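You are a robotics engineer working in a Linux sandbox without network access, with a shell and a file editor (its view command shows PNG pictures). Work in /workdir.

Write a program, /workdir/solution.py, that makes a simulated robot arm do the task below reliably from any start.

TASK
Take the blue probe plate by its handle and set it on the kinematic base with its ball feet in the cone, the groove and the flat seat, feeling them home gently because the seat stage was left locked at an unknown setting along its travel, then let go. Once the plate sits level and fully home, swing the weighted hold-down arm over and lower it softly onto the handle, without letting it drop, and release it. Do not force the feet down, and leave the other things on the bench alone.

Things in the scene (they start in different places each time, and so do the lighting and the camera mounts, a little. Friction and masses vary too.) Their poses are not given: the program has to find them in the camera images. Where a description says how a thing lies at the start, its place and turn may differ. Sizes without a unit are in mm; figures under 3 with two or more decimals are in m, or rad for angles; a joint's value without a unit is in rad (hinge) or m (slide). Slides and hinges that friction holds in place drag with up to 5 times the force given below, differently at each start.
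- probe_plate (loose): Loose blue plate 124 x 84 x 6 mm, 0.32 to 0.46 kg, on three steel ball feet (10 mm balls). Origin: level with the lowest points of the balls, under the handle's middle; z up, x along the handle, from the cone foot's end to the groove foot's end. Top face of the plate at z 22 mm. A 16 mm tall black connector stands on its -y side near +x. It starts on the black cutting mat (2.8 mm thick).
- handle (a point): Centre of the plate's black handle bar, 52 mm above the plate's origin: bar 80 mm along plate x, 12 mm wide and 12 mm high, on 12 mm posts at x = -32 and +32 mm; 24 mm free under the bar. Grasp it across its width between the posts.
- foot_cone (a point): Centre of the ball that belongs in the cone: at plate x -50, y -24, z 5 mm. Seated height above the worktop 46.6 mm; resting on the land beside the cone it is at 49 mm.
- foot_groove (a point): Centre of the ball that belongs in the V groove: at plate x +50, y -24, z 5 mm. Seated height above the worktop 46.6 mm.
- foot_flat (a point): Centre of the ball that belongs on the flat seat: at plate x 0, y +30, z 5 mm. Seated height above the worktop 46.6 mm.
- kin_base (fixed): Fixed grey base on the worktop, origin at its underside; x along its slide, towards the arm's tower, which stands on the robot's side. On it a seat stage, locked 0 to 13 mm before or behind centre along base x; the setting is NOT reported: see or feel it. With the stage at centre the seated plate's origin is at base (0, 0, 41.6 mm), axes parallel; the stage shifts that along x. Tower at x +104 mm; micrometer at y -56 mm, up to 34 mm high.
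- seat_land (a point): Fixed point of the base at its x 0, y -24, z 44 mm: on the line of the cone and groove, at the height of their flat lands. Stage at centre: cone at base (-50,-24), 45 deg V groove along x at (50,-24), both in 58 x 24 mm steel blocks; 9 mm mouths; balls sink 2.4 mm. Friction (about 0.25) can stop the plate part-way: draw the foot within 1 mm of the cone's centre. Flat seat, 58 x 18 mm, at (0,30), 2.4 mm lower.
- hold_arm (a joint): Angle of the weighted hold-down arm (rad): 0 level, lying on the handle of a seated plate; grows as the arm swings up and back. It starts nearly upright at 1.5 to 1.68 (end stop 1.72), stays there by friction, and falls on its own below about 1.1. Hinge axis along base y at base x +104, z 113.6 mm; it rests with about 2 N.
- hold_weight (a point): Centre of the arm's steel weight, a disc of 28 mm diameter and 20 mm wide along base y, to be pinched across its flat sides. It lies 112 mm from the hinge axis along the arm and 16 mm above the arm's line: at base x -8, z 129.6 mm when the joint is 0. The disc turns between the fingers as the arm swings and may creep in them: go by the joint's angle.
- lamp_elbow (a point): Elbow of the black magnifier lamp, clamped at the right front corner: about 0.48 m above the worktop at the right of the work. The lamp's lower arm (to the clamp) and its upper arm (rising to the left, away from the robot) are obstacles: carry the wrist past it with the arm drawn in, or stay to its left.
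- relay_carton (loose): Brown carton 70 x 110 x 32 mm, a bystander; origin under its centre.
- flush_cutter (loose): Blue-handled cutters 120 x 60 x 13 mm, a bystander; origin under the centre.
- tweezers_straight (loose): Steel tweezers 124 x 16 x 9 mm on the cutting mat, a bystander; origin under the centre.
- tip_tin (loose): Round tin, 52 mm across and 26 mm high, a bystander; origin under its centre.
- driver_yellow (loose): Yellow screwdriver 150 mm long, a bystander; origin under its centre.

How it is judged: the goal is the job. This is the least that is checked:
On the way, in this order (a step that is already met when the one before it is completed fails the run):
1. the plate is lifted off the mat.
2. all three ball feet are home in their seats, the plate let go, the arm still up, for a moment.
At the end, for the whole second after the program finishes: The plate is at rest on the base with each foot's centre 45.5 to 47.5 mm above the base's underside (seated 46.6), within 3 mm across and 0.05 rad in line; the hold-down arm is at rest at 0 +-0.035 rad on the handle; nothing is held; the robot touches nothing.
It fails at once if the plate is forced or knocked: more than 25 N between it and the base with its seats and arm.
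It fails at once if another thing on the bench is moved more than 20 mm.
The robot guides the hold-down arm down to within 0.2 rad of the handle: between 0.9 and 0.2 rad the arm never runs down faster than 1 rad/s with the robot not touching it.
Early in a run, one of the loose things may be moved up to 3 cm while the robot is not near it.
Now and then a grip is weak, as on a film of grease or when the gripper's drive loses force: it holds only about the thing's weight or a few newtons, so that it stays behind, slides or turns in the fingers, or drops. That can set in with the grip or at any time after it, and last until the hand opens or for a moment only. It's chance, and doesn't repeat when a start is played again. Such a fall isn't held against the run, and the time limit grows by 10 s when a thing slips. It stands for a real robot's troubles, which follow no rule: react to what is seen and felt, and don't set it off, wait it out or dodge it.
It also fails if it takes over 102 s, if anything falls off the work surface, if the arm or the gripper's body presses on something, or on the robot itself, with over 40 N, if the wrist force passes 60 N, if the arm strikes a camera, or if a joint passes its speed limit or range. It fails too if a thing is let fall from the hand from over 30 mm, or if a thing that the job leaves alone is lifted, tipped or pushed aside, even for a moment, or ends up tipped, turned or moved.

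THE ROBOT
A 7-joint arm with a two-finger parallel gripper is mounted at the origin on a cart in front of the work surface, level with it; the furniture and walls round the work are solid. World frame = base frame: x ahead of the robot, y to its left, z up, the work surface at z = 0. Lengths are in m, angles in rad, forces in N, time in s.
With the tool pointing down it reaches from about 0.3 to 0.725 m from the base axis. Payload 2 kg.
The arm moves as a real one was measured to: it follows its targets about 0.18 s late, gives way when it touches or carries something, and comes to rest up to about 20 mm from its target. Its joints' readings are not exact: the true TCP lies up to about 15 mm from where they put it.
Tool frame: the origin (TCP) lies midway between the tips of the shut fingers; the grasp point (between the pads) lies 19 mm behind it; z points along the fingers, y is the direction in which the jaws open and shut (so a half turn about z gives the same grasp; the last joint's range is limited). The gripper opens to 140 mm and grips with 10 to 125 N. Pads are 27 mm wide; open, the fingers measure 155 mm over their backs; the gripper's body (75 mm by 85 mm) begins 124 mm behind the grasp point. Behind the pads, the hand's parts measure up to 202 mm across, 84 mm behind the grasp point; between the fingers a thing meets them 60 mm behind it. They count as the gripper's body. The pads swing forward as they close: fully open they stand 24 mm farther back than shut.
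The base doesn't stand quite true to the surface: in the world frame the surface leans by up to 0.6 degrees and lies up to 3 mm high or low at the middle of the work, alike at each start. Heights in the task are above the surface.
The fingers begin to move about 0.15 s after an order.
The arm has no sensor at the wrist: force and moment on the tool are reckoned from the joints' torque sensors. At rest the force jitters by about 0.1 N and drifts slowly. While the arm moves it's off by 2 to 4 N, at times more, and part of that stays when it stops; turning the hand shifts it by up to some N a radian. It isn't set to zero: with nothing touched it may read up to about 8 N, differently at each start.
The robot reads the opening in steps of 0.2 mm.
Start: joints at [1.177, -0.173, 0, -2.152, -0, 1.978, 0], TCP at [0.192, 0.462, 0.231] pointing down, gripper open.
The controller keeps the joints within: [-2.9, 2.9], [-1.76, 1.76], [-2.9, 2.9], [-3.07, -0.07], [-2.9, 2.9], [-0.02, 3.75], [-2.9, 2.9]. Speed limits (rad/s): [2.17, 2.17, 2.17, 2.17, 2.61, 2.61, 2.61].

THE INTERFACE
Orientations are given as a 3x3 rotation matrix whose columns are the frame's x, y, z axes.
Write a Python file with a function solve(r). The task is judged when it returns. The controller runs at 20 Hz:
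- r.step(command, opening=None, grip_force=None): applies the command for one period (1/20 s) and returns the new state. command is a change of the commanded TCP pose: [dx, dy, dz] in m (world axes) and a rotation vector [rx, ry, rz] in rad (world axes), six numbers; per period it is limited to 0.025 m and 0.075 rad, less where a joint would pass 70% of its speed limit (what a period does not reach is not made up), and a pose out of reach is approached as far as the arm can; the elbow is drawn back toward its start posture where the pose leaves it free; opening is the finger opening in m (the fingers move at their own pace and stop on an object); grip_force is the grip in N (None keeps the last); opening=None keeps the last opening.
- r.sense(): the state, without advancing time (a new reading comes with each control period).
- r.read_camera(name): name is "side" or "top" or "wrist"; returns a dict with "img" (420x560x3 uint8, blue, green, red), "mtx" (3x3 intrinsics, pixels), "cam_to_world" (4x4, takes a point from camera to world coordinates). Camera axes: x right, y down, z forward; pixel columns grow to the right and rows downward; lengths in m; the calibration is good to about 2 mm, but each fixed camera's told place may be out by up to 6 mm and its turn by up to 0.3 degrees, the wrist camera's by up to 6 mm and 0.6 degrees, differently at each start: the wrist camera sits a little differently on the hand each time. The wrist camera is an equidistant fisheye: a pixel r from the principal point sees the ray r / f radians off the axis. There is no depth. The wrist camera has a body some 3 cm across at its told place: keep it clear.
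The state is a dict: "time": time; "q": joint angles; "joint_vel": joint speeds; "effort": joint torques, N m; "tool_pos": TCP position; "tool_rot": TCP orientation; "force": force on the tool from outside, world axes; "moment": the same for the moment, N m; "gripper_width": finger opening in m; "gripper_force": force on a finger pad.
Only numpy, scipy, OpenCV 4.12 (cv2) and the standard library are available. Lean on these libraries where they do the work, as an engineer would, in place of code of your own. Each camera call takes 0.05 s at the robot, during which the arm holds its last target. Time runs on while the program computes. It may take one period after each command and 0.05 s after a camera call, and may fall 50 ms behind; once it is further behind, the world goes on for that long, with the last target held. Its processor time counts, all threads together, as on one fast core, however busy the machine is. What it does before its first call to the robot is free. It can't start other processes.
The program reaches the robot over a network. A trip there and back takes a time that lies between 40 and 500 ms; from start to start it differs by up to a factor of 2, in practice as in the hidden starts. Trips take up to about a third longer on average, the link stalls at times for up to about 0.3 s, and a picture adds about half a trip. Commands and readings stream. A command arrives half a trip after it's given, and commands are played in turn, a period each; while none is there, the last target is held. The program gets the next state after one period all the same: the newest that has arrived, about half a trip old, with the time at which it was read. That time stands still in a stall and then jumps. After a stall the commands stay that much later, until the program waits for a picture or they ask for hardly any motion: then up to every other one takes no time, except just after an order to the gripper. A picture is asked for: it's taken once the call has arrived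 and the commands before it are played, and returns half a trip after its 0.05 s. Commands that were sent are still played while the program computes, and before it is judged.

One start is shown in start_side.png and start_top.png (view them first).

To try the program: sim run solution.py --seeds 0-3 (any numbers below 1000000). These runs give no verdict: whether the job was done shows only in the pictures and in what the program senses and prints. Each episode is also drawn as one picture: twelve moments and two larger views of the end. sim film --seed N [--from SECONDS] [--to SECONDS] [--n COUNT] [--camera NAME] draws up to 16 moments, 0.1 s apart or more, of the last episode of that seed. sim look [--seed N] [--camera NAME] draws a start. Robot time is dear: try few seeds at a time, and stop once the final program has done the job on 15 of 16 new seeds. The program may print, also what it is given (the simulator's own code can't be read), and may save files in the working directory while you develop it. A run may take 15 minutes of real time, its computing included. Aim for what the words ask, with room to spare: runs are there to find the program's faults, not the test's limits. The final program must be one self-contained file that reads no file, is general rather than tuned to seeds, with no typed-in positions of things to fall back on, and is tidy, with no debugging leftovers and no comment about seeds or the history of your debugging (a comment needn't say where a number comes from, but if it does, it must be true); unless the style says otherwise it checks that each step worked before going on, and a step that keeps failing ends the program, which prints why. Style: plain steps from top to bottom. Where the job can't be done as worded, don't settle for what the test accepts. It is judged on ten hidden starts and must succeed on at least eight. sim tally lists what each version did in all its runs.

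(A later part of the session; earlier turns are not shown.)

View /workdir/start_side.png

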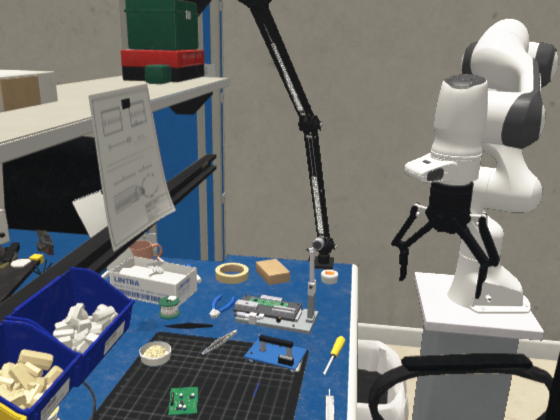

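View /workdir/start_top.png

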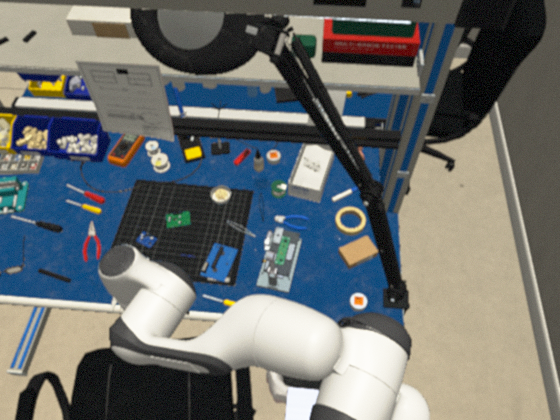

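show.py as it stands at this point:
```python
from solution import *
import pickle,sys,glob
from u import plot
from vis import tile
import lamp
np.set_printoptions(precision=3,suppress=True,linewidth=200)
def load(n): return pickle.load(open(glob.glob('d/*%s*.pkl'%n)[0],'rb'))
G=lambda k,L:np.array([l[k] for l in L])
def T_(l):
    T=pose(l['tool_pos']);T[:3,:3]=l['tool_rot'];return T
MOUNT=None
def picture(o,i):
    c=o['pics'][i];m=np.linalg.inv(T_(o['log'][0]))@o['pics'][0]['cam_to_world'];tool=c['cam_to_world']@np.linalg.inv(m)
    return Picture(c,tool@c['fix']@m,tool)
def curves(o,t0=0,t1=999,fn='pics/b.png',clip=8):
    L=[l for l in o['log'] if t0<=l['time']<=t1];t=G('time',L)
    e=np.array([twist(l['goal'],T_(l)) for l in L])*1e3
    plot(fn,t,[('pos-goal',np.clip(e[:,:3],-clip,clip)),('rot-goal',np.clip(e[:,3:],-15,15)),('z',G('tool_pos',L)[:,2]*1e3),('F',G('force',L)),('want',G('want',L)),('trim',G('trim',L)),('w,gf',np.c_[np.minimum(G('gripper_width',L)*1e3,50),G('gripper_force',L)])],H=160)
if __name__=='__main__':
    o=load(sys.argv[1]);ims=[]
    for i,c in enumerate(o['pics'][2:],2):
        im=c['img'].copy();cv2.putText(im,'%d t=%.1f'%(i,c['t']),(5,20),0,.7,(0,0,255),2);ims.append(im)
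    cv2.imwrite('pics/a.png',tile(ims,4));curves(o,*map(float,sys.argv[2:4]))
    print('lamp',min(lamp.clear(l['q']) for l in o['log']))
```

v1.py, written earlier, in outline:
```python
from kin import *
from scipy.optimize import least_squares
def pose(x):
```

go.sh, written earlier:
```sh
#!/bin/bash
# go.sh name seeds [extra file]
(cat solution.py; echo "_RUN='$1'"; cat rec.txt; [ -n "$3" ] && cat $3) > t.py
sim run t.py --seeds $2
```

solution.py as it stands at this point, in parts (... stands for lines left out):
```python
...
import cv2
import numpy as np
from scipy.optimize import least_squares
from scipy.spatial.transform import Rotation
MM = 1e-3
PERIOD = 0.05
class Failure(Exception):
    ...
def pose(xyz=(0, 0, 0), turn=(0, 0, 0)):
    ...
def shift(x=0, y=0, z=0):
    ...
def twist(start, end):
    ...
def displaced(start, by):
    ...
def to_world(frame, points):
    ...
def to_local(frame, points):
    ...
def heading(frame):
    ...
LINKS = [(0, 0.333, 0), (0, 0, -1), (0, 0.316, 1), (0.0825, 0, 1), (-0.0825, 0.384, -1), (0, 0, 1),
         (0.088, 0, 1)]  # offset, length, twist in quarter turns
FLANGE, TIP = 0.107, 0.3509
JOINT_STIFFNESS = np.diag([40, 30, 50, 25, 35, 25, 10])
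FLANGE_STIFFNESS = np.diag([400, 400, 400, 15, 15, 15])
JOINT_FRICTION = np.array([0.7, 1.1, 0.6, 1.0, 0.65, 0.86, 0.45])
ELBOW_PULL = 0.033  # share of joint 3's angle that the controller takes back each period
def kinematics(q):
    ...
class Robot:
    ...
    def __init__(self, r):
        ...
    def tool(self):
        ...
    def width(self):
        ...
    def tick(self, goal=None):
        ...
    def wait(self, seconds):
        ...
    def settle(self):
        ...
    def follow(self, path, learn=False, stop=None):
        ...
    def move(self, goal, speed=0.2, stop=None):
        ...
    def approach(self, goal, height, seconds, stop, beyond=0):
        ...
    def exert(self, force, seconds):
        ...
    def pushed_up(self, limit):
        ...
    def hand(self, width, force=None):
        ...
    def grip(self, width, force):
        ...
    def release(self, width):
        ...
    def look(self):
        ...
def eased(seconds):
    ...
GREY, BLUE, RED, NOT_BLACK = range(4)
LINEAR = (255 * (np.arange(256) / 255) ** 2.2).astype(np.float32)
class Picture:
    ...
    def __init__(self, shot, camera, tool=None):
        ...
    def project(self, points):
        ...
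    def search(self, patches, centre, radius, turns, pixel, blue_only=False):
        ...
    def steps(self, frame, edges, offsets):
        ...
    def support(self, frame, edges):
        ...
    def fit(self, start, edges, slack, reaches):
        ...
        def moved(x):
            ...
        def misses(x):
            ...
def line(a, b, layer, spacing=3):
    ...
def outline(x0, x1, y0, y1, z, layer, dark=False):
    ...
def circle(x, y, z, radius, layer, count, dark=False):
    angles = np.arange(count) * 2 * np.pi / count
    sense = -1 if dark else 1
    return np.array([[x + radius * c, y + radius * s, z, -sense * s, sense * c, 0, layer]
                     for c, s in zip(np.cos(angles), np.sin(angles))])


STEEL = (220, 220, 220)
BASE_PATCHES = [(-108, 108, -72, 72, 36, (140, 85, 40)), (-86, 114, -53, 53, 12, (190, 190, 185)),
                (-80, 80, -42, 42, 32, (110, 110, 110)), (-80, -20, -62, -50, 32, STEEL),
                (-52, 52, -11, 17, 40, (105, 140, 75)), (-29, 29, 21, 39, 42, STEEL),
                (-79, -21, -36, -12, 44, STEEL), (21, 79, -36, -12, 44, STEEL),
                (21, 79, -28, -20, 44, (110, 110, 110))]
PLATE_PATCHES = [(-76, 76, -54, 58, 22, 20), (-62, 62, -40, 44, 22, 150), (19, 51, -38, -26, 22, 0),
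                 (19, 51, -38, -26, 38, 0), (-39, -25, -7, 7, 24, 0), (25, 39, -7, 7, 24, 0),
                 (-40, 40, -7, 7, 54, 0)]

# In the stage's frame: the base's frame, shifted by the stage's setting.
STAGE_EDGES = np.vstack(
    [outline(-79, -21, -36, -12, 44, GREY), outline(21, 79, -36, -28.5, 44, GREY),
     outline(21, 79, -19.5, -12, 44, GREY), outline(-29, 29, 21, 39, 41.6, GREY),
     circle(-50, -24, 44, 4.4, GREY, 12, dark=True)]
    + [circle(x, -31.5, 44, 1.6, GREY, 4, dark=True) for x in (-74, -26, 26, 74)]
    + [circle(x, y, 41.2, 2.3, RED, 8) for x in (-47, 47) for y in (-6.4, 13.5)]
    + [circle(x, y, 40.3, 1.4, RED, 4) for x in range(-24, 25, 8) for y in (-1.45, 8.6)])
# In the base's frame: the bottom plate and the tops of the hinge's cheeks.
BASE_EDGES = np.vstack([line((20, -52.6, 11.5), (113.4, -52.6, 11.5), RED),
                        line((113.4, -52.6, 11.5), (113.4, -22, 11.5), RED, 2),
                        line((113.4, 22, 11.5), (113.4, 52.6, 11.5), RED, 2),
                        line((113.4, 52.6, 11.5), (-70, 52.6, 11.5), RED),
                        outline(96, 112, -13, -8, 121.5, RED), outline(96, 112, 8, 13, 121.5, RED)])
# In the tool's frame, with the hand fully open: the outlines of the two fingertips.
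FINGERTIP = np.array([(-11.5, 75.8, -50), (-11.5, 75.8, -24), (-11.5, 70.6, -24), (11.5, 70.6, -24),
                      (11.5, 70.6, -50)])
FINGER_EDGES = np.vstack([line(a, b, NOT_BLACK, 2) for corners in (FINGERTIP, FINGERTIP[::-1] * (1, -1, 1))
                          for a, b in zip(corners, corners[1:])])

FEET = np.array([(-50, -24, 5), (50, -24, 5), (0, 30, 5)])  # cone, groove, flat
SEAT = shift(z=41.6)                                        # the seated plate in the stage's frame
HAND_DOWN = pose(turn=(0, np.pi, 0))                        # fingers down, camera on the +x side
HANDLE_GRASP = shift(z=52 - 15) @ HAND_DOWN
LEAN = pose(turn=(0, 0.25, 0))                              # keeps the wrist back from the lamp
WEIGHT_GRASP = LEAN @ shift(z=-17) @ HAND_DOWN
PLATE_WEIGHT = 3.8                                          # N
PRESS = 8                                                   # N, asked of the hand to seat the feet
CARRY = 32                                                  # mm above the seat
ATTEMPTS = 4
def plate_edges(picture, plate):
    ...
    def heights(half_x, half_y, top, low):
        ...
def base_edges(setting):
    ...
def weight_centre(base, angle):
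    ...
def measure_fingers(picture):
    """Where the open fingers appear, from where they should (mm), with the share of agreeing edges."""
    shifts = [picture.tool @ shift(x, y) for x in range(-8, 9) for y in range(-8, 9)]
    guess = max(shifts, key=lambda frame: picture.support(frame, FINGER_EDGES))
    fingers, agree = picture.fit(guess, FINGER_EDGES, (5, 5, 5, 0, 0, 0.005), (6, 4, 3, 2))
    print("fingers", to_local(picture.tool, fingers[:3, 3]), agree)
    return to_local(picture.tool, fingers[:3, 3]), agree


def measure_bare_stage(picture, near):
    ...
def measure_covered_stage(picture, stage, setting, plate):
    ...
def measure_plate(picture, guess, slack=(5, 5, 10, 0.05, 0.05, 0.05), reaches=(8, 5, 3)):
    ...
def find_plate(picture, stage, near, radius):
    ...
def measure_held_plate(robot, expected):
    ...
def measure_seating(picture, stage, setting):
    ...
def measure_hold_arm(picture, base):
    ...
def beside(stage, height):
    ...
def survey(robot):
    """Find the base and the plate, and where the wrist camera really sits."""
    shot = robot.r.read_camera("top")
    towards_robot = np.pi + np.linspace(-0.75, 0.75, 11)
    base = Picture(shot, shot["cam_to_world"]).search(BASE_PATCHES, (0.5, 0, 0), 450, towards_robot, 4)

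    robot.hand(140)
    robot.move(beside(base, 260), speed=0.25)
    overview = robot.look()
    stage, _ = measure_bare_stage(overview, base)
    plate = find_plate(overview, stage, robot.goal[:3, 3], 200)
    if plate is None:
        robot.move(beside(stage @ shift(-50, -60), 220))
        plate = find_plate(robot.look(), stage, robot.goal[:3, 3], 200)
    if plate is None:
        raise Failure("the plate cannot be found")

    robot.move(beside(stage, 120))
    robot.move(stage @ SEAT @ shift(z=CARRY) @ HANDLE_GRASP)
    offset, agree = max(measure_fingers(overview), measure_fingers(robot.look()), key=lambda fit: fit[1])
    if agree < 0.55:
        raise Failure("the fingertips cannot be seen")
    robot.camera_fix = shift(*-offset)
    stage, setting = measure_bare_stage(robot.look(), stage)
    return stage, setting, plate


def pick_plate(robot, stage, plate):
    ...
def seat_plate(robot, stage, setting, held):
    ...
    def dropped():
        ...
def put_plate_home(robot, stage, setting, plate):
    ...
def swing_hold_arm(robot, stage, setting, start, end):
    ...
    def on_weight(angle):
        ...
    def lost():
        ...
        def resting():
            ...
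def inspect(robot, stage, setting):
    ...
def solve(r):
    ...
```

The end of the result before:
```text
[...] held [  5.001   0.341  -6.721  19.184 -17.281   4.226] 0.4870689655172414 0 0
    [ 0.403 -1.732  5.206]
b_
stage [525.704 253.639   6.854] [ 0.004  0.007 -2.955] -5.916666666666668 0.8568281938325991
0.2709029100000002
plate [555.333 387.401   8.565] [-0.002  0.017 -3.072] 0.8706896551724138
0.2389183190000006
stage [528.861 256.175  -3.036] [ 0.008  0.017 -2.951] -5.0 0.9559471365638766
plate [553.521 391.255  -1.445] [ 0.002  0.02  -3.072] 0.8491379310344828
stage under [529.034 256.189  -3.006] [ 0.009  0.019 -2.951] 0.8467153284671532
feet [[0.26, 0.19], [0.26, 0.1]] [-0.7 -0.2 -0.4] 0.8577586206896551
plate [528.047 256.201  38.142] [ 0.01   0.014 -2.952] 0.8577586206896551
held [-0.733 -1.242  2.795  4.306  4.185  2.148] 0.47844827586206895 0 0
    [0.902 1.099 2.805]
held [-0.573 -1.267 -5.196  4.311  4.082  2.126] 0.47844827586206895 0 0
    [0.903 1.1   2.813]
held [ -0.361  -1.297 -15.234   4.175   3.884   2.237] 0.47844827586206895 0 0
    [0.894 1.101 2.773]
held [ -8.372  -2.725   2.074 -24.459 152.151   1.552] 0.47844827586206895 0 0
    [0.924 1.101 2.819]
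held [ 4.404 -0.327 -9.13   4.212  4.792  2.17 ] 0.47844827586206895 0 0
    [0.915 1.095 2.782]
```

```bash
cd /workdir; cat > o4.py <<'E'
from show import *
import solution
solution.print=lambda *a:None
P=[]
for n,I in (('a_',(2,3,5,9)),('b_',(2,3,5,21))):
  o=load(n)
  for i in I: o['pics'][i]['fix']=np.eye(4);P.append(picture(o,i))
def edges(yi,yo,hx,yi2,yo2):
    F=np.array([(-hx,yo2,-50),(-hx,yo,-24),(-hx,yi,-24),(hx,yi,-24),(hx,yi2,-50)])
    return np.vstack([line(a,b,NOT_BLACK,np.linalg.norm(a-b)/k) for c,K in ((F,(13,3,12,13)),(F[::-1]*(1,-1,1),(13,12,3,13))) for a,b,k in zip(c,c[1:],K)])
def meas(p,T,E,reach):
    offsets=np.arange(-reach,reach+.1,.5);uv,n,fall=p.steps(T,E,offsets);k=fall[:,1:-1].argmax(1)+1;a,b,c=(fall[np.arange(len(k)),k+j] for j in(-1,0,1))
    return uv+(offsets[k]+.25*(a-c)/np.minimum(a-2*b+c,-1e-6))[:,None]*n,n,(b>6)&(b>a)&(b>c)
x=np.r_[76,12,70.3,76,1,-.8,-2.6,0,.2,4.6,-2,0]
E=lambda x:edges(70.3,x[0],x[1],x[2],x[3]);T=lambda x,i:P[i].tool@pose(x[4+4*(i//4):][:3]*MM,(0,0,x[7+4*(i//4)]/100))
for reach in(3,2):
    M=[meas(p,T(x,i),E(x),reach) for i,p in enumerate(P)]
    s=least_squares(lambda x:np.concatenate([((p.project(to_world(T(x,i),E(x)[:,:3]))-m[0])*m[1]).sum(1)*m[2] for i,(p,m) in enumerate(zip(P,M))]),x,loss='cauchy',f_scale=.4);x=s.x
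print(x);R=s.fun.reshape(8,-1)
for r,m in zip(R,M): print(m[2].mean().round(2),((np.abs(r)<.6)&m[2]).mean().round(2),[round(float(np.median(a)),2) for a in np.split(r,np.cumsum([13,3,12,13,13,12,3]))])
E
python3 o4.py
```

```text
[75.772 12.512 70.176 76.03   2.031 -0.839 -3.351 -0.776  1.211  4.759 -2.526 -0.694]
1.0 0.95 [-0.05, -0.09, -0.07, 0.07, 0.14, 0.08, 0.08, 0.18]
1.0 1.0 [0.11, 0.04, -0.05, 0.09, -0.04, -0.04, -0.09, -0.12]
1.0 0.93 [0.08, 0.13, 0.04, 0.06, 0.05, 0.34, 0.02, 0.34]
1.0 1.0 [0.1, 0.07, -0.01, 0.05, -0.11, -0.03, -0.16, -0.2]
1.0 0.89 [-0.13, -0.08, 0.04, -0.11, 0.12, 0.2, -0.26, 0.45]
0.99 0.78 [-0.05, 0.18, 0.03, -0.15, -0.48, -0.83, -1.1, -0.22]
1.0 0.78 [-0.59, -0.75, -0.01, -0.1, 0.4, 0.13, -0.11, -0.04]
1.0 0.94 [-0.1, 0.12, 0.05, -0.08, 0.21, 0.13, 0.34, 0.39]
```

```bash
cd /workdir; python3 - <<'E'
s=open('solution.py').read()
a=s.index('FINGERTIP =');b=s.index('FINGER_EDGES')
s=s[:a]+'''FINGERTIP = np.array([(-12.5, 75.9, -50), (-12.5, 75.9, -24), (-12.5, 70.3, -24), (12.5, 70.3, -24),
                      (12.5, 70.3, -50)])
'''+s[b:]
s=s.replace('''    if agree < 0.55:
        raise Failure("the fingertips cannot be seen")
    robot.camera_fix = shift(*-offset)
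''','''    if agree > 0.55:
        robot.camera_fix = shift(*-offset)
    else:
        print("The fingertips are not clearly seen; going by the camera's told place.")
''').replace("creeped","crept")
open('solution.py','w').write(s)
E
./go.sh c 2-5
```

```text
seed 2: ran (55.73 s, 0.7 s of it while the program computed)
  peaks (forces smoothed over 0.04 s; joint_speed as a share of its limit): {'wrist_N': 13.57, 'joint_speed': 0.5}
  printed:
    4.1 [2] stage [557.935 237.125   5.617] [-0.008  0.01   2.893] 2.750 0.901
    4.1 [2] plate [558.844 421.192   6.833] [-0.014  0.011  2.549] 0.879
    6.4 [2] fingers [ 3.321 -0.617 -1.886] 0.854
    7.8 [3] fingers [ 3.149 -0.54  -0.908] 0.963
    8.5 [4] stage [559.723 234.586   3.114] [-0.008  0.018  2.895] 2.000 0.943
    11.0 [5] plate [552.328 420.995   5.909] [-0.021  0.003  2.55 ] 0.858
    14.0 [5] grasp miss [ 0.068  0.927  1.86   1.921  1.516 -0.424]
    17.2 [6] held [ -0.007  -0.221  -0.605  -5.047 -11.834  -2.746] 0.470 10.200 40.516
    20.1 [7] held [ 0.55   0.137 -1.545  1.25  -0.799  0.329] 0.487 10.200 40.515
    20.1 [7] stage under [559.768 234.566   2.326] [-0.004  0.014  2.896] 0.841
    24.4 [7] touch [[0.2, -0.0, -0.2], [0.2, -0.1, -0.2], [0.2, -0.1, -0.2]] [-2.435 -2.058 -4.403]
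    25.8 [7] draw [[1.0, 0.5, -1.5], [1.0, 0.4, -1.3], [1.0, 0.4, -1.4]] [-0.806 -3.347  6.805]
    26.7 [7] draw [[0.4, 0.6, -1.3], [0.4, 0.5, -1.2], [0.5, 0.6, -1.2]] [-5.139 -1.294  4.788]
    27.5 [7] draw [[1.0, 0.5, -1.5], [1.0, 0.4, -1.3], [1.0, 0.4, -1.4]] [-1.297 -3.836  6.314]
    30.5 [8] stage under [560.078 234.383   3.063] [-0.005  0.018  2.895] 0.887
    30.5 [8] feet [[0.43, 0.06], [0.43, 0.16]] [-0.6 -1.7 -1.8] 0.849
    30.5 [8] The plate is home, to within 0.4 mm.
    34.4 [9] stage under [555.923 237.321   3.136] [-0.009  0.016  2.895] 0.856
    34.4 [9] feet [[0.58, 0.02], [0.58, -0.02]] [-1.  -1.3 -2.7] 0.909
    34.5 [9] arm 1.620 0.4828042
    36.9 [10] stage under [559.573 237.471   3.199] [-0.019 -0.002  2.898] 0.871
    49.1 [10] rest [ 6.584 -0.192  6.152] [-1.428 -3.275  4.442]
    54.3 [11] stage under [556.122 237.21    2.141] [-0.011  0.017  2.896] 0.799
    54.3 [11] feet [[0.56, 0.06], [0.56, -0.34]] [-0.4 -0.9 -1.9] 0.728
    54.3 [11] arm 0.020 0.42755362
    54.3 [11] Done: the arm rests on the handle at 0.02 rad, the feet are within 0.6 mm.
    saved c_72987
seed 3: ran (53.65 s, 0.82 s of it while the program computed)
  peaks (forces smoothed over 0.04 s; joint_speed as a share of its limit): {'wrist_N': 8.92, 'joint_speed': 0.43}
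  printed:
    3.7 [2] stage [541.552 195.359   9.189] [ 0.008  0.008 -3.14 ] -11.833 0.837
    3.8 [2] plate [579.357 392.407  10.019] [ 0.006  0.014 -3.139] 0.879
    6.0 [2] fingers [-1.369  0.786 -4.252] 0.915
    7.1 [3] fingers [-1.511  0.585 -4.59 ] 0.976
    7.8 [4] stage [546.513 195.882   3.54 ] [ 0.007  0.019 -3.138] -10.500 0.954
    10.3 [5] plate [576.93  395.719   5.093] [ 0.001  0.019 -3.139] 0.884
    13.3 [5] grasp miss [ 0.579  0.231  1.868  0.444 -0.24   0.216]
    16.7 [6] held [-0.45   0.225 -0.826  2.58  -6.823  1.459] 0.461 10.200 40.621
    19.4 [7] held [ 0.478  0.125 -1.037 -0.003 -8.338  1.41 ] 0.474 10.200 40.617
    19.5 [7] stage under [546.663 195.999   2.606] [ 0.009  0.022 -3.137] 0.843
    23.8 [7] touch [[-0.3, -0.2, -0.8], [-0.3, -0.2, -0.9], [-0.3, -0.2, -0.9]] [ 1.94  -0.479 -1.546]
    25.2 [7] draw [[0.9, -0.3, -2.3], [0.9, -0.2, -2.2], [0.8, -0.3, -2.3]] [ 3.262 -1.99  10.5  ]
    26.0 [7] draw [[0.3, -0.0, -2.0], [0.3, -0.1, -2.0], [0.3, -0.1, -2.1]] [-0.998 -0.225  8.413]
    26.9 [7] draw [[0.9, -0.3, -2.3], [0.9, -0.3, -2.1], [0.9, -0.3, -2.3]] [ 3.289 -2.111 10.094]
    29.5 [8] stage under [546.589 195.748   3.351] [ 0.008  0.022 -3.138] 0.908
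    29.6 [8] feet [[-0.05, 0.03], [-0.05, -0.08]] [-1.1 -0.5 -0.8] 0.875
    29.6 [8] The plate is home, to within 0.1 mm.
    32.5 [9] stage under [543.682 196.312   4.36 ] [ 0.004  0.023 -3.137] 0.788
    32.6 [9] feet [[0.03, 0.05], [0.03, -0.35]] [-1.7 -1.9 -2.5] 0.922
    32.6 [9] arm 1.532 0.3537819
    35.3 [10] stage under [547.859 196.793   5.891] [-0.006  0.021 -3.138] 0.851
    47.8 [10] rest [ 8.239 -2.044 10.923] [ 2.284 -4.138  8.16 ]
    52.2 [11] stage under [543.659 196.453   4.328] [ 0.004  0.021 -3.137] 0.815
    52.2 [11] feet [[0.17, 0.21], [0.17, -0.46]] [-2.  -2.7 -2.8] 0.763
    52.2 [11] arm 0.020 0.40850404
    52.2 [11] Done: the arm rests on the handle at 0.02 rad, the feet are within 0.5 mm.
    saved c_85255
seed 4: ran (84.9 s, 1.41 s of it while the program computed)
  peaks (forces smoothed over 0.04 s; joint_speed as a share of its limit): {'wrist_N': 9.23, 'joint_speed': 0.22}
  printed:
    3.7 [2] stage [573.099 173.119   2.105] [-0.001  0.012  2.897] 2.333 0.888
    3.8 [2] plate [569.147 393.356   3.87 ] [0.002 0.025 3.122] 0.862
    6.0 [2] fingers [-2.153  0.767  2.324] 0.841
    7.4 [3] fingers [-2.468  0.391  2.833] 1.000
    8.0 [4] stage [578.29  171.968   3.947] [0.004 0.022 2.901] 2.167 0.943
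    10.5 [5] plate [567.322 395.242   6.242] [-0.004  0.016  3.126] 0.884
    13.5 [5] grasp miss [ 0.706 -0.29   1.097 -0.887 -1.218  0.028]
    16.5 [6] held [-0.576  0.614 -0.315 -0.442 -7.312  4.019] 0.491 10.200 40.546
    19.3 [7] held [ 0.081 -0.129 -0.356 -2.52   3.207  1.101] 0.500 10.200 40.535
    19.3 [7] stage under [578.646 172.237   3.906] [0.004 0.017 2.904] 0.823
    23.6 [7] touch [[0.3, -0.1, 0.5], [0.3, -0.1, 0.5], [0.3, -0.1, 0.5]] [-2.818  5.624 -0.891]
    25.0 [7] draw [[1.9, 0.4, -1.1], [1.9, 0.3, -0.7], [1.9, 0.3, -0.9]] [-0.846  2.814  9.634]
    25.9 [7] draw [[1.3, 0.6, -0.8], [1.3, 0.5, -0.4], [1.4, 0.5, -0.7]] [-4.937  5.835  7.734]
    26.7 [7] draw [[1.9, 0.3, -1.1], [1.9, 0.3, -0.6], [1.9, 0.3, -0.9]] [-0.769  3.097  8.884]
    29.3 [8] stage under [578.575 171.799   3.875] [0.004 0.016 2.901] 0.867
    29.4 [8] feet [[0.91, -0.02], [0.91, 0.08]] [0.5 0.7 0.5] 0.884
    29.4 [8] plate [576.943 172.333  46.008] [0.003 0.015 2.901] 0.884
    29.4 [8] The plate is not home yet; taking it again.
    30.7 [9] plate [577.201 172.242  46.216] [0.002 0.015 2.901] 0.892
    33.7 [9] grasp miss [-0.063 -0.037  0.804  0.105 -0.259 -0.035]
    36.2 [10] held [-0.33   0.312 -1.173 -0.844 -4.112  4.678] 0.500 10.200 40.208
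    37.2 [11] held [ 0.012 -0.01   0.031 -0.423 -0.974 -0.155] 0.500 10.200 40.205
    37.2 [11] stage under [578.737 172.181   3.655] [0.004 0.017 2.904] 0.839
    41.5 [11] touch [[0.3, -0.1, 0.8], [0.3, -0.1, 0.8], [0.3, -0.1, 0.8]] [-2.607  3.483 -1.556]
    42.9 [11] draw [[1.7, 0.5, -0.7], [1.7, 0.5, -0.5], [1.7, 0.5, -0.5]] [-0.701  3.552 10.247]
    43.8 [11] draw [[1.3, 0.5, -0.5], [1.3, 0.5, -0.3], [1.3, 0.5, -0.3]] [-4.117  4.913  8.156]
    44.6 [11] draw [[1.7, 0.5, -0.7], [1.7, 0.6, -0.5], [1.7, 0.5, -0.5]] [-0.793  4.106  9.763]
    47.2 [12] stage under [578.52  171.963   3.798] [0.004 0.016 2.902] 0.850
    47.2 [12] feet [[0.77, 0.16], [0.77, 0.08]] [0.7 0.6 0.6] 0.879
    47.3 [12] plate [576.971 172.361  46.008] [0.003 0.017 2.901] 0.879
    47.3 [12] The plate is not home yet; taking it again.
    48.7 [13] plate [577.258 172.194  46.161] [0.003 0.017 2.901] 0.888
    51.7 [13] grasp miss [ 0.01  -0.077  0.753  0.269 -0.316 -0.134]
    54.2 [14] held [-0.313  0.326 -1.171 -0.764 -3.754  4.093] 0.500 10.200 40.188
    55.3 [15] held [-0.09   0.046  0.075  1.844  3.544 -0.101] 0.496 10.200 40.187
    55.3 [15] stage under [578.743 172.312   3.498] [0.005 0.016 2.905] 0.810
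    59.6 [15] touch [[0.3, -0.3, 1.0], [0.3, -0.4, 1.0], [0.4, -0.3, 1.0]] [-3.078  5.322  0.17 ]
    61.0 [15] draw [[1.7, 0.7, -0.6], [1.7, 0.6, -0.3], [1.7, 0.6, -0.4]] [-1.449  5.003 10.746]
    61.9 [15] draw [[1.3, 0.7, -0.3], [1.3, 0.6, -0.1], [1.3, 0.6, -0.2]] [-5.152  5.655  8.936]
    62.7 [15] draw [[1.7, 0.7, -0.5], [1.7, 0.6, -0.3], [1.7, 0.7, -0.4]] [-1.895  4.677 10.6  ]
    65.4 [16] stage under [578.536 171.905   3.808] [0.004 0.016 2.901] 0.850
    65.4 [16] feet [[0.81, 0.05], [0.81, 0.07]] [0.6 0.6 0.6] 0.875
    65.5 [16] plate [576.959 172.405  46.007] [0.003 0.016 2.901] 0.875
    65.5 [16] The plate is not home yet; taking it again.
    66.9 [17] plate [577.304 172.248  46.241] [0.002 0.016 2.901] 0.888
    69.8 [17] grasp miss [-0.037  0.068  0.939 -0.027 -0.381 -0.009]
    72.2 [18] held [-0.431  0.311 -1.19  -0.239 -3.11   4.549] 0.496 10.200 40.220
    73.3 [19] held [ 0.032 -0.001 -0.061  0.036 -0.837  0.085] 0.500 10.200 40.217
    73.3 [19] stage under [578.627 172.046   3.788] [0.004 0.015 2.902] 0.815
    77.6 [19] touch [[0.7, -0.4, 0.5], [0.7, -0.5, 0.7], [0.7, -0.5, 0.5]] [-3.898  4.708 -1.643]
    79.1 [19] draw [[1.9, 0.3, -0.9], [1.9, 0.2, -0.6], [2.0, 0.3, -0.8]] [-1.089  5.046  9.422]
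    79.9 [19] draw [[1.5, 0.4, -0.7], [1.5, 0.3, -0.4], [1.5, 0.3, -0.6]] [-4.88   6.175  7.304]
    80.8 [19] draw [[1.9, 0.4, -0.9], [1.9, 0.3, -0.6], [2.0, 0.3, -0.8]] [-1.514  4.885  9.358]
    83.4 [20] stage under [578.54  171.876   3.724] [0.004 0.016 2.901] 0.850
    83.4 [20] feet [[0.77, 0.11], [0.77, 0.13]] [0.7 0.6 0.6] 0.888
    83.5 [20] plate [576.989 172.307  45.916] [0.004 0.017 2.901] 0.888
    83.5 [20] The plate is not home yet; taking it again.
    83.5 [20] Stopped: the plate was not home after 4 attempts
    saved c_04180
seed 5: ran (75.47 s, 0.97 s of it while the program computed)
  peaks (forces smoothed over 0.04 s; joint_speed as a share of its limit): {'wrist_N': 9.99, 'joint_speed': 0.44}
  printed:
    4.5 [2] stage [593.987 184.979   5.12 ] [ 0.002 -0.008  2.986] -13.333 0.828
    4.6 [2] plate [528.967 431.198   6.511] [-0.     0.005  2.603] 0.858
    6.8 [2] fingers [-5.388 -0.842  0.238] 0.866
    8.1 [3] fingers [-5.416 -1.025 -0.195] 0.988
    8.9 [4] stage [604.308 181.306   3.582] [0.003 0.015 2.993] -11.583 0.976
    11.7 [5] plate [502.918 442.113   4.98 ] [-0.006  0.013  2.604] 0.875
    14.7 [5] grasp miss [ 0.283  0.354  1.239  1.504  1.349 -1.327]
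    17.8 [6] held [-0.664  0.381  0.447  1.87   5.64  -4.702] 0.453 10.200 40.470
    21.1 [7] held [-0.289  0.118  0.031  2.404  0.828  0.71 ] 0.483 10.200 40.468
    21.2 [7] stage under [604.432 181.564   3.687] [0.001 0.014 2.991] 0.918
    25.4 [7] touch [[0.2, 0.2, 0.4], [0.2, -0.1, 0.5], [0.4, 0.0, 0.5]] [ 3.95  -4.51  -2.682]
    26.9 [7] draw [[1.0, 0.2, -0.5], [1.0, -0.1, -0.3], [1.2, 0.1, -0.4]] [ 6.679 -6.129  9.388]
    27.7 [7] draw [[0.5, 0.5, -0.3], [0.5, 0.0, -0.2], [0.7, 0.2, -0.3]] [ 2.201 -3.444  7.322]
    28.6 [7] draw [[1.0, 0.2, -0.6], [1.0, -0.1, -0.4], [1.2, 0.1, -0.5]] [ 6.155 -6.255  8.908]
    31.4 [8] stage under [604.495 181.517   3.689] [0.002 0.014 2.993] 0.945
    31.5 [8] feet [[0.6, 0.1], [0.6, 0.2]] [0.6 0.7 0.6] 0.828
    31.5 [8] plate [603.175 181.671  45.915] [0.002 0.013 2.994] 0.823
    31.5 [8] The plate is not home yet; taking it again.
    33.0 [9] plate [603.362 181.542  46.076] [0.003 0.009 2.992] 0.862
    35.9 [9] grasp miss [-0.024 -0.136 -0.038 -0.183 -0.499 -0.915]
    38.7 [10] held [-0.022  0.114 -1.218 -1.605 -8.221 -0.531] 0.500 10.000 40.180
    39.8 [11] held [-0.146 -0.138  0.179 -1.904  4.004 -0.168] 0.491 10.000 40.180
    39.9 [11] stage under [604.534 181.53    3.591] [0.002 0.014 2.993] 0.914
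    44.1 [11] touch [[-0.1, 0.4, 0.6], [-0.1, 0.5, 0.5], [-0.2, 0.4, 0.6]] [ 3.029 -4.329 -2.534]
    45.6 [11] draw [[0.9, 0.3, -0.6], [0.9, 0.5, -0.5], [0.8, 0.4, -0.4]] [ 5.636 -5.351  8.647]
    46.4 [11] draw [[0.5, 0.3, -0.4], [0.5, 0.5, -0.3], [0.4, 0.4, -0.2]] [ 2.011 -4.724  6.735]
    47.3 [11] draw [[0.9, 0.3, -0.6], [0.9, 0.5, -0.5], [0.8, 0.4, -0.4]] [ 5.504 -5.438  8.474]
    50.2 [12] stage under [604.552 181.487   3.815] [0.003 0.014 2.993] 0.934
    50.2 [12] feet [[0.5, 0.15], [0.5, 0.22]] [0.4 0.4 0.4] 0.810
    50.2 [12] The plate is home, to within 0.5 mm.
    53.5 [13] stage under [600.443 183.473   4.189] [-0.     0.014  2.99 ] 0.797
    53.5 [13] feet [[0.42, 0.04], [0.42, -0.21]] [-1.2 -2.1 -2.2] 0.935
    53.5 [13] arm 1.532 0.35382846
    56.5 [14] stage under [603.972 183.129   7.006] [-0.013  0.007  2.993] 0.835
    69.1 [14] rest [ 9.731 -1.719  9.059] [ 1.465 -4.905  9.739]
    74.0 [15] stage under [600.357 183.397   3.468] [-0.002  0.013  2.99 ] 0.831
    74.0 [15] feet [[0.4, -0.09], [0.4, -0.26]] [-0.8 -2.1 -1.5] 0.815
    74.0 [15] arm 0.020 0.40315202
    74.0 [15] Done: the arm rests on the handle at 0.02 rad, the feet are within 0.4 mm.
    saved c_42221
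seed 2 drawn, picture: /workdir/pics/film_9_2.png
seed 3 drawn, picture: /workdir/pics/film_9_3.png
seed 4 drawn, picture: /workdir/pics/film_9_4.png
seed 5 drawn, picture: /workdir/pics/film_9_5.png
4 run
```

```bash
cd /workdir; cat > o5.py <<'E'
from show import *
import solution,re
from v1 import orthoT
solution.print=lambda *a:None
def base_of(o):
    l=[x for x in o['out'] if '[4] stage' in x][0];v=[float(x) for x in re.findall(r'-?\d+\.\d*',l.split('stage')[1])]
    T=pose(np.array(v[:3])*MM);T[:3,:3]=Rotation.from_euler('xyz',v[3:6]).as_matrix();return measure_bare_stage(picture(o,4),T)
if __name__=='__main__':
  ims=[]
  for n,i in (('c_72987',8),('c_85255',8),('c_04180',8),('c_42221',8),('a_',9),('b_',21)):
    o=load(n);st,se=base_of(o);p=picture(o,i);s2=measure_covered_stage(p,st,se,st@SEAT);T=s2@SEAT
    im=orthoT(dict(img=p.image,mtx=p.mtx,cam_to_world=p.camera),T,22,-75,95,-50,55,.2)
    for x in(-62,62,0,-50,50): cv2.line(im,(int((x+75)/.2),0),(int((x+75)/.2),600),(0,0,255))
    ims.append(im)
  cv2.imwrite('pics/a.png',tile(ims,2));curves(load('c_85255'),35,50,clip=20)
E
python3 o5.py
```

View /workdir/pics/a.png

View /workdir/pics/b.png

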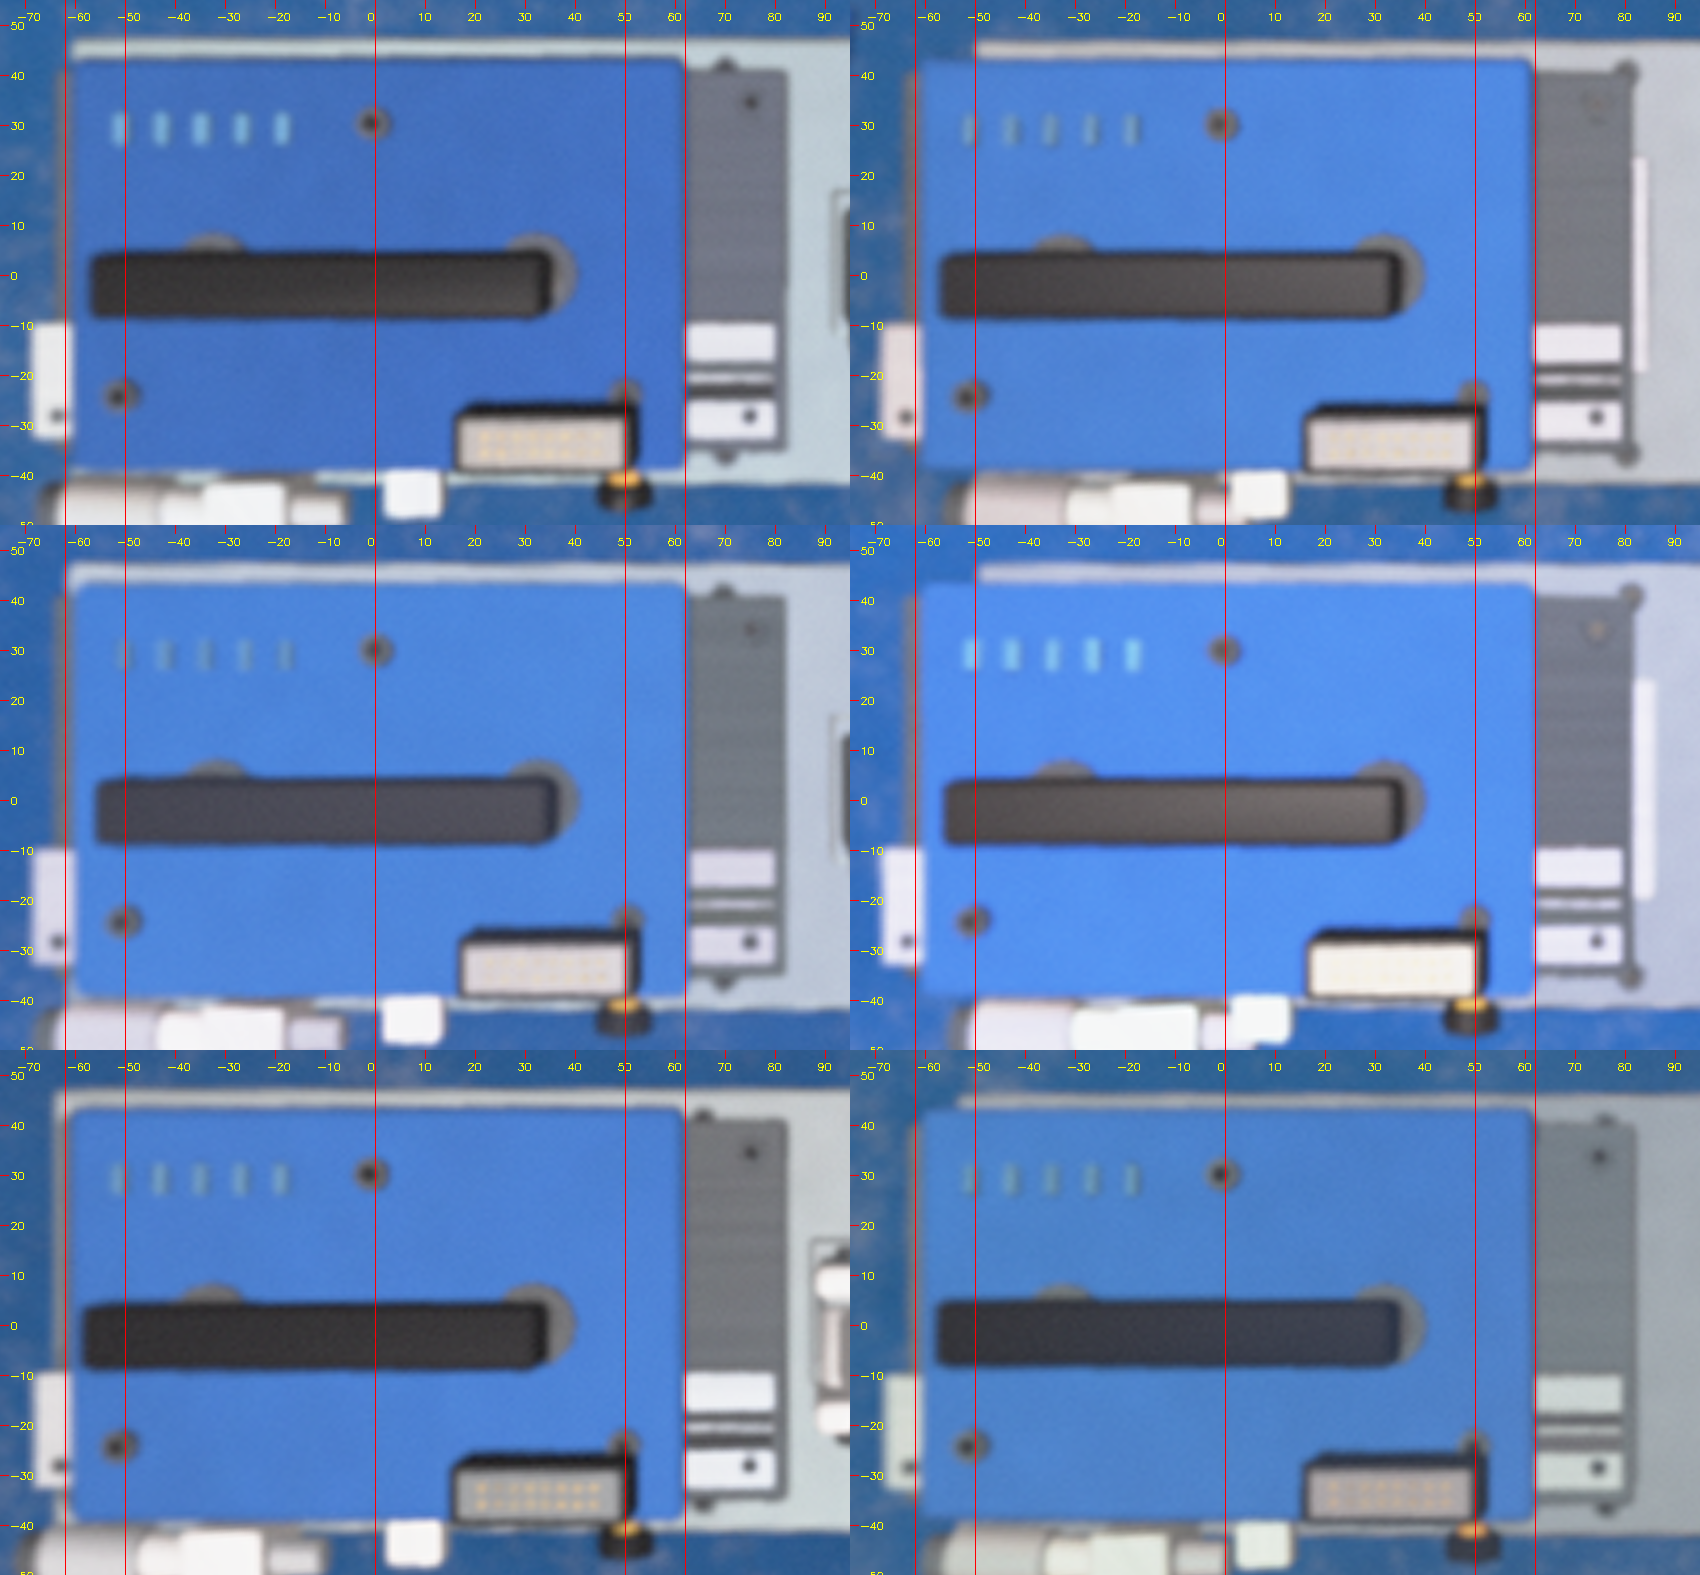

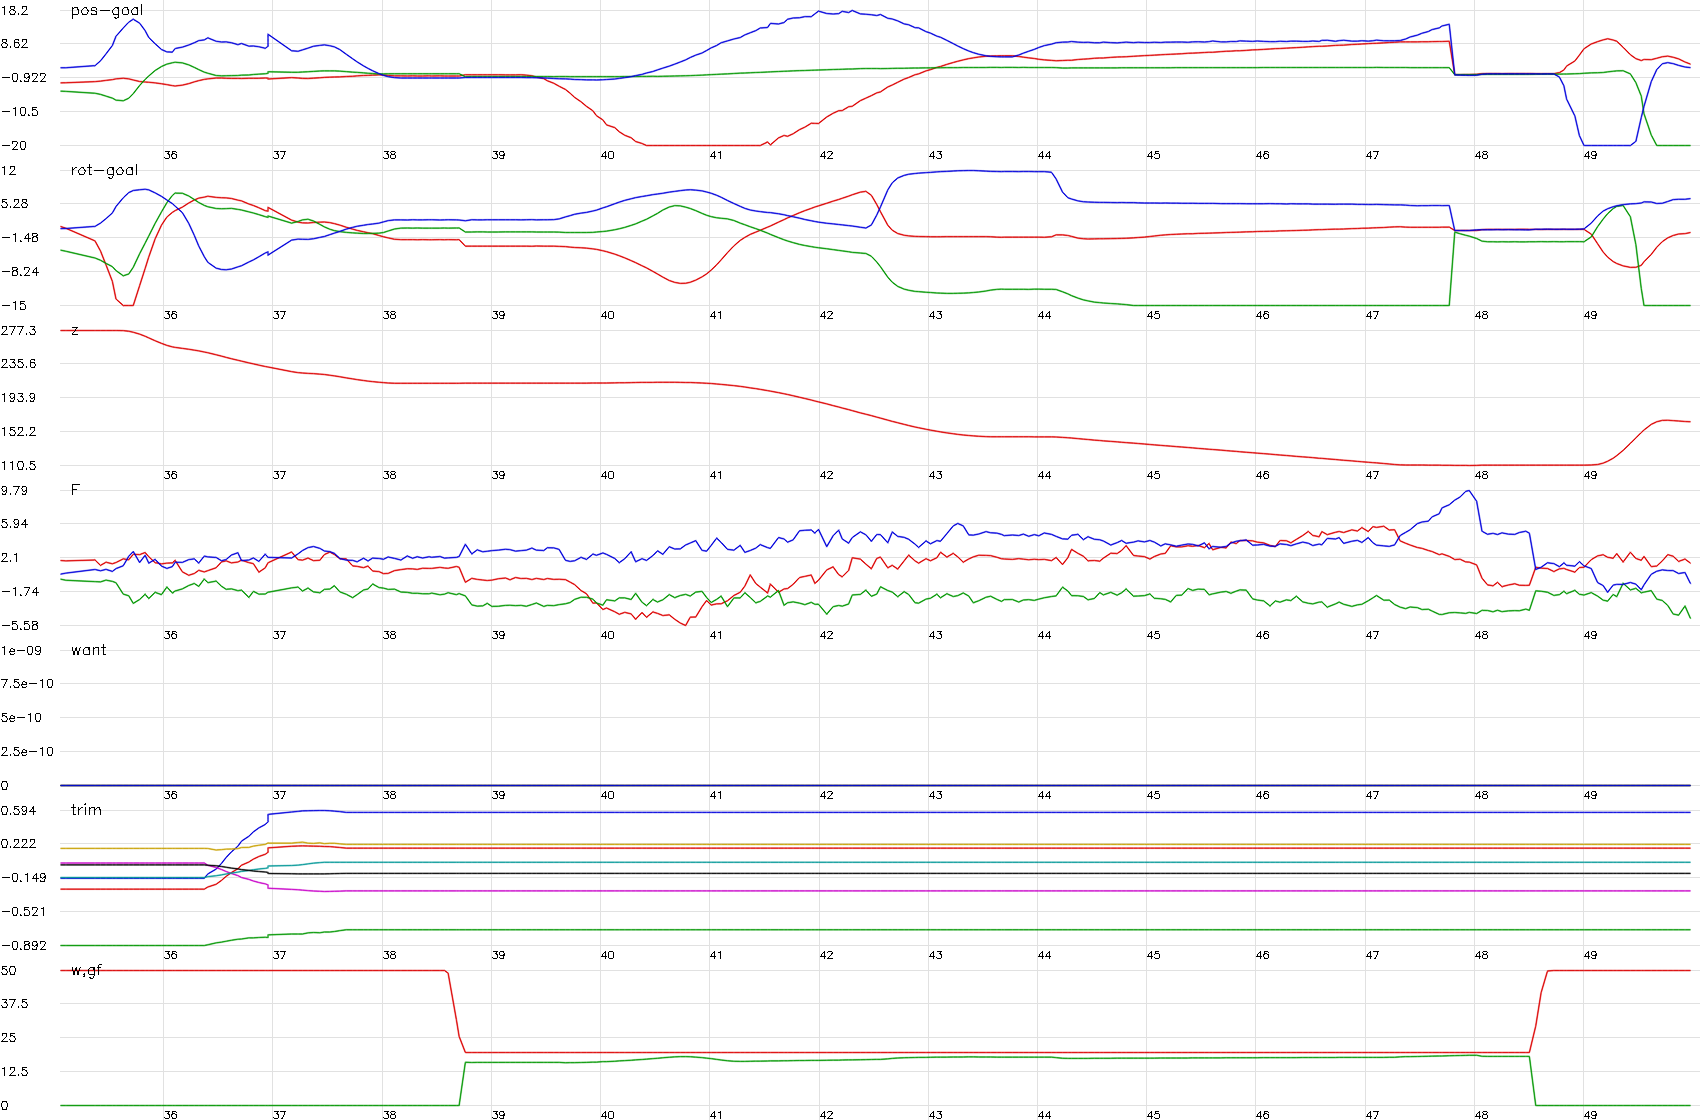

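```bash
cd /workdir; cat > o6.py <<'E'
from o5 import *
def meas(p,T,E,reach):
    offsets=np.arange(-reach,reach+.1,.5);uv,n,fall=p.steps(T,E,offsets);k=fall[:,1:-1].argmax(1)+1;a,b,c=(fall[np.arange(len(k)),k+j] for j in(-1,0,1))
    return offsets[k]+.25*(a-c)/np.minimum(a-2*b+c,-1e-6),(b>6)&(b>a)&(b>c)
def off(p,T,E):
    F,a=p.fit(T,E,(2,2,0,0,0,0),(3,2));return to_local(T,F[:3,3])[0]
if __name__=='__main__':
  for n,i in (('c_72987',8),('c_85255',8),('c_04180',8),('c_04180',12),('c_42221',8),('a_',9),('b_',21)):
    o=load(n);st,se=base_of(o);p=picture(o,i);s2=measure_covered_stage(p,st,se,st@SEAT);T=s2@SEAT
    g=dict(far=line((-61.15,43,21.9),(-61.15,-39,21.9),BLUE),near=line((61.15,-20,19.2),(61.15,43,19.2),BLUE),s0=circle(-50,-24,24.5,3.4,BLUE,12,True),s2=circle(0,30,24.5,3.4,BLUE,12,True),post=circle(32,0,23.6,8.45,BLUE,24,True)[np.r_[20:24,0:5]],hf=line((-40.4,-6,55.5),(-40.4,6,55.5),BLUE,1.5))
    h=dict(sa=circle(74,-31.5,44,1.6,GREY,8,True),sb=circle(-74,-31.5,44,1.6,GREY,8,True),ge=line((79,-36,44),(79,-28.5,44),GREY,1),ce=line((-79,-12,44),(-79,-36,44),GREY,2),be=line((113.4-se,-50,11.5),(113.4-se,50,11.5),RED))
    print(n,{k:round(float(off(p,T,E)),2) for k,E in g.items()},{k:round(float(off(p,s2,E)),2) for k,E in h.items()},to_local(T,p.eye).round())
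    L=o['log'];k=o['pics'][i]['i'];j=max(m for m in range(k) if L[m]['gripper_width']<.012)
    X=np.array([to_local(st,l['tool_pos']) for l in L[j-22:j+8]]);X-=X[0];print('    x',X[::2,0].round(2));print('    z',X[::2,2].round(2));print('    Fx',np.array([l['force']@st[:3,0] for l in L[j-22:j+8:2]]).round(1));print('    Fz',np.array([l['force'][2] for l in L[j-22:j+8:2]]).round(1))
E
python3 o6.py
```

```text
c_72987 {'far': 0.55, 'near': 0.3, 's0': 0.55, 's2': 0.51, 'post': 0.36, 'hf': 0.15} {'sa': 0.31, 'sb': -0.18, 'ge': 0.62, 'ce': -0.25, 'be': 0.03} [ 83.  17. 297.]
    x [ 0.    0.17  0.23  0.24  0.25  0.24  0.23  0.24  0.2   0.   -0.14 -0.17 -0.18 -0.19 -0.18]
    z [ 0.   -0.05 -0.07 -0.08 -0.08 -0.06 -0.06 -0.08 -0.03  0.16  0.3   0.32  0.34  0.35  0.34]
    Fx [2.6 0.8 0.2 0.2 0.2 0.2 0.1 0.3 0.3 1.  1.8 2.1 1.4 1.5 1.7]
    Fz [ 6.   6.   6.3  6.1  6.3  6.1  6.3  6.1  4.8  1.4 -0.6 -0.9 -2.  -2.1 -2.5]
c_85255 {'far': 0.35, 'near': -0.21, 's0': 0.18, 's2': 0.02, 'post': -0.2, 'hf': -0.28} {'sa': -0.08, 'sb': -0.26, 'ge': 0.16, 'ce': -0.2, 'be': 0.08} [ 78.  15. 292.]
    x [ 0.    0.22  0.32  0.33  0.32  0.31  0.32  0.3   0.27  0.01 -0.2  -0.22 -0.18 -0.    0.08]
    z [ 0.   -0.08 -0.12 -0.12 -0.11 -0.11 -0.11 -0.11 -0.09  0.14  0.31  0.32  0.33  0.33  0.33]
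    Fx [-0.6 -2.9 -3.7 -3.9 -3.7 -3.9 -3.8 -3.7 -3.5 -2.4 -1.1 -1.  -1.1 -1.4 -1.5]
    Fz [10.5 10.1 10.1 10.3 10.2 10.1 10.   9.9  9.5  5.3  3.   2.5  1.1  0.3  0.2]
c_04180 {'far': 0.81, 'near': 1.04, 's0': 0.97, 's2': 0.97, 'post': 0.69, 'hf': 0.69} {'sa': 0.6, 'sb': 0.23, 'ge': 0.6, 'ce': 0.14, 'be': -0.07} [ 81.  17. 299.]
    x [ 0.    0.2   0.35  0.36  0.37  0.37  0.37  0.32  0.25  0.08 -0.1  -0.12  0.06  0.43  0.66]
    z [ 0.   -0.08 -0.13 -0.13 -0.15 -0.14 -0.14 -0.14 -0.05  0.1   0.25  0.26  0.28  0.28  0.29]
    Fx [4.2 2.7 1.5 1.2 1.4 1.6 1.2 1.9 2.2 2.9 3.5 3.7 3.5 3.3 3.4]
    Fz [ 8.3  9.   8.9  9.   8.9  9.   9.   8.7  6.6  4.4  2.5  2.4  0.1 -0.1  0.1]
c_04180 {'far': 0.7, 'near': 0.99, 's0': 1.0, 's2': 0.84, 'post': 0.56, 'hf': 0.67} {'sa': 0.38, 'sb': 0.12, 'ge': 0.48, 'ce': 0.13, 'be': -0.1} [ 80.  16. 298.]
    x [ 0.    0.16  0.22  0.21  0.21  0.22  0.22  0.21  0.17  0.01 -0.1  -0.11 -0.11 -0.11 -0.11]
    z [ 0.   -0.03 -0.06 -0.06 -0.06 -0.06 -0.06 -0.06  0.02  0.19  0.3   0.31  0.32  0.32  0.33]
    Fx [3.5 1.9 1.6 1.4 1.6 1.5 1.3 1.5 1.5 2.5 3.2 2.9 3.  2.8 3. ]
    Fz [9.8 9.6 9.7 9.7 9.8 9.8 9.7 9.6 7.5 4.3 2.4 0.3 0.1 0.2 0.6]
c_42221 {'far': 0.38, 'near': 0.64, 's0': 0.67, 's2': 0.63, 'post': -0.15, 'hf': 0.57} {'sa': -0.11, 'sb': 0.03, 'ge': 0.2, 'ce': -0.05, 'be': 0.05} [ 80.  18. 295.]
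    x [ 0.    0.12  0.13  0.15  0.13  0.14  0.14  0.09 -0.02 -0.21 -0.27 -0.26 -0.04  0.21  0.32]
    z [ 0.   -0.04 -0.05 -0.06 -0.04 -0.05 -0.05 -0.04  0.11  0.28  0.34  0.34  0.29  0.3   0.29]
    Fx [-5.9 -7.  -7.1 -7.2 -7.1 -7.2 -7.2 -6.6 -6.3 -5.2 -4.9 -5.1 -4.4 -4.6 -4.4]
    Fz [ 8.9  8.8  8.8  8.8  8.8  9.   8.7  8.6  5.3  2.6  1.6 -0.3 -0.7 -0.3 -0. ]
a_ {'far': 0.23, 'near': 0.18, 's0': 0.05, 's2': 0.1, 'post': -0.1, 'hf': 0.09} {'sa': -0.0, 'sb': -0.33, 'ge': 0.36, 'ce': -0.28, 'be': 0.09} [ 86.  18. 286.]
    x [0.   0.72 0.72 0.5  0.27 0.14 0.13 0.19 0.21 0.12 0.11 0.11 0.11 0.11 0.12]
    z [ 0.   -0.11 -0.12 -0.08  0.05  0.12  0.13  0.12  0.13  0.3   0.31  0.31  0.31  0.31  0.31]
    Fx [-10.8 -11.2 -11.2 -10.   -9.   -8.3  -8.6  -8.8  -8.9  -9.2  -9.   -9.   -9.2  -9.3  -8.9]
    Fz [-0.8  1.7  2.5  2.1  0.6 -0.2 -0.1 -0.1 -0.4 -2.8 -2.7 -2.9 -4.5 -4.  -4.1]
b_ {'far': 0.48, 'near': -0.04, 's0': 0.58, 's2': 0.4, 'post': 0.03, 'hf': 0.3} {'sa': -0.08, 'sb': -0.08, 'ge': -0.03, 'ce': -0.02, 'be': 0.03} [ 82.  13. 285.]
    x [ 0.    0.01  0.02  0.01  0.    0.08  0.09  0.09 -0.2  -0.22 -0.23 -0.23 -0.47 -0.7  -0.76]
    z [ 0.   -0.01 -0.01  0.    0.   -0.07 -0.06 -0.07  0.43  0.48  0.49  0.49  0.72  1.02  1.14]
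    Fx [7.9 7.8 7.9 8.  7.9 7.7 7.7 7.8 6.  6.1 6.2 6.2 5.5 5.7 5.4]
    Fz [ 3.7  3.5  3.6  3.5  3.7  4.5  4.6  4.7 -1.9 -2.5 -2.1 -2.4 -0.6 -0.8 -1. ]
```

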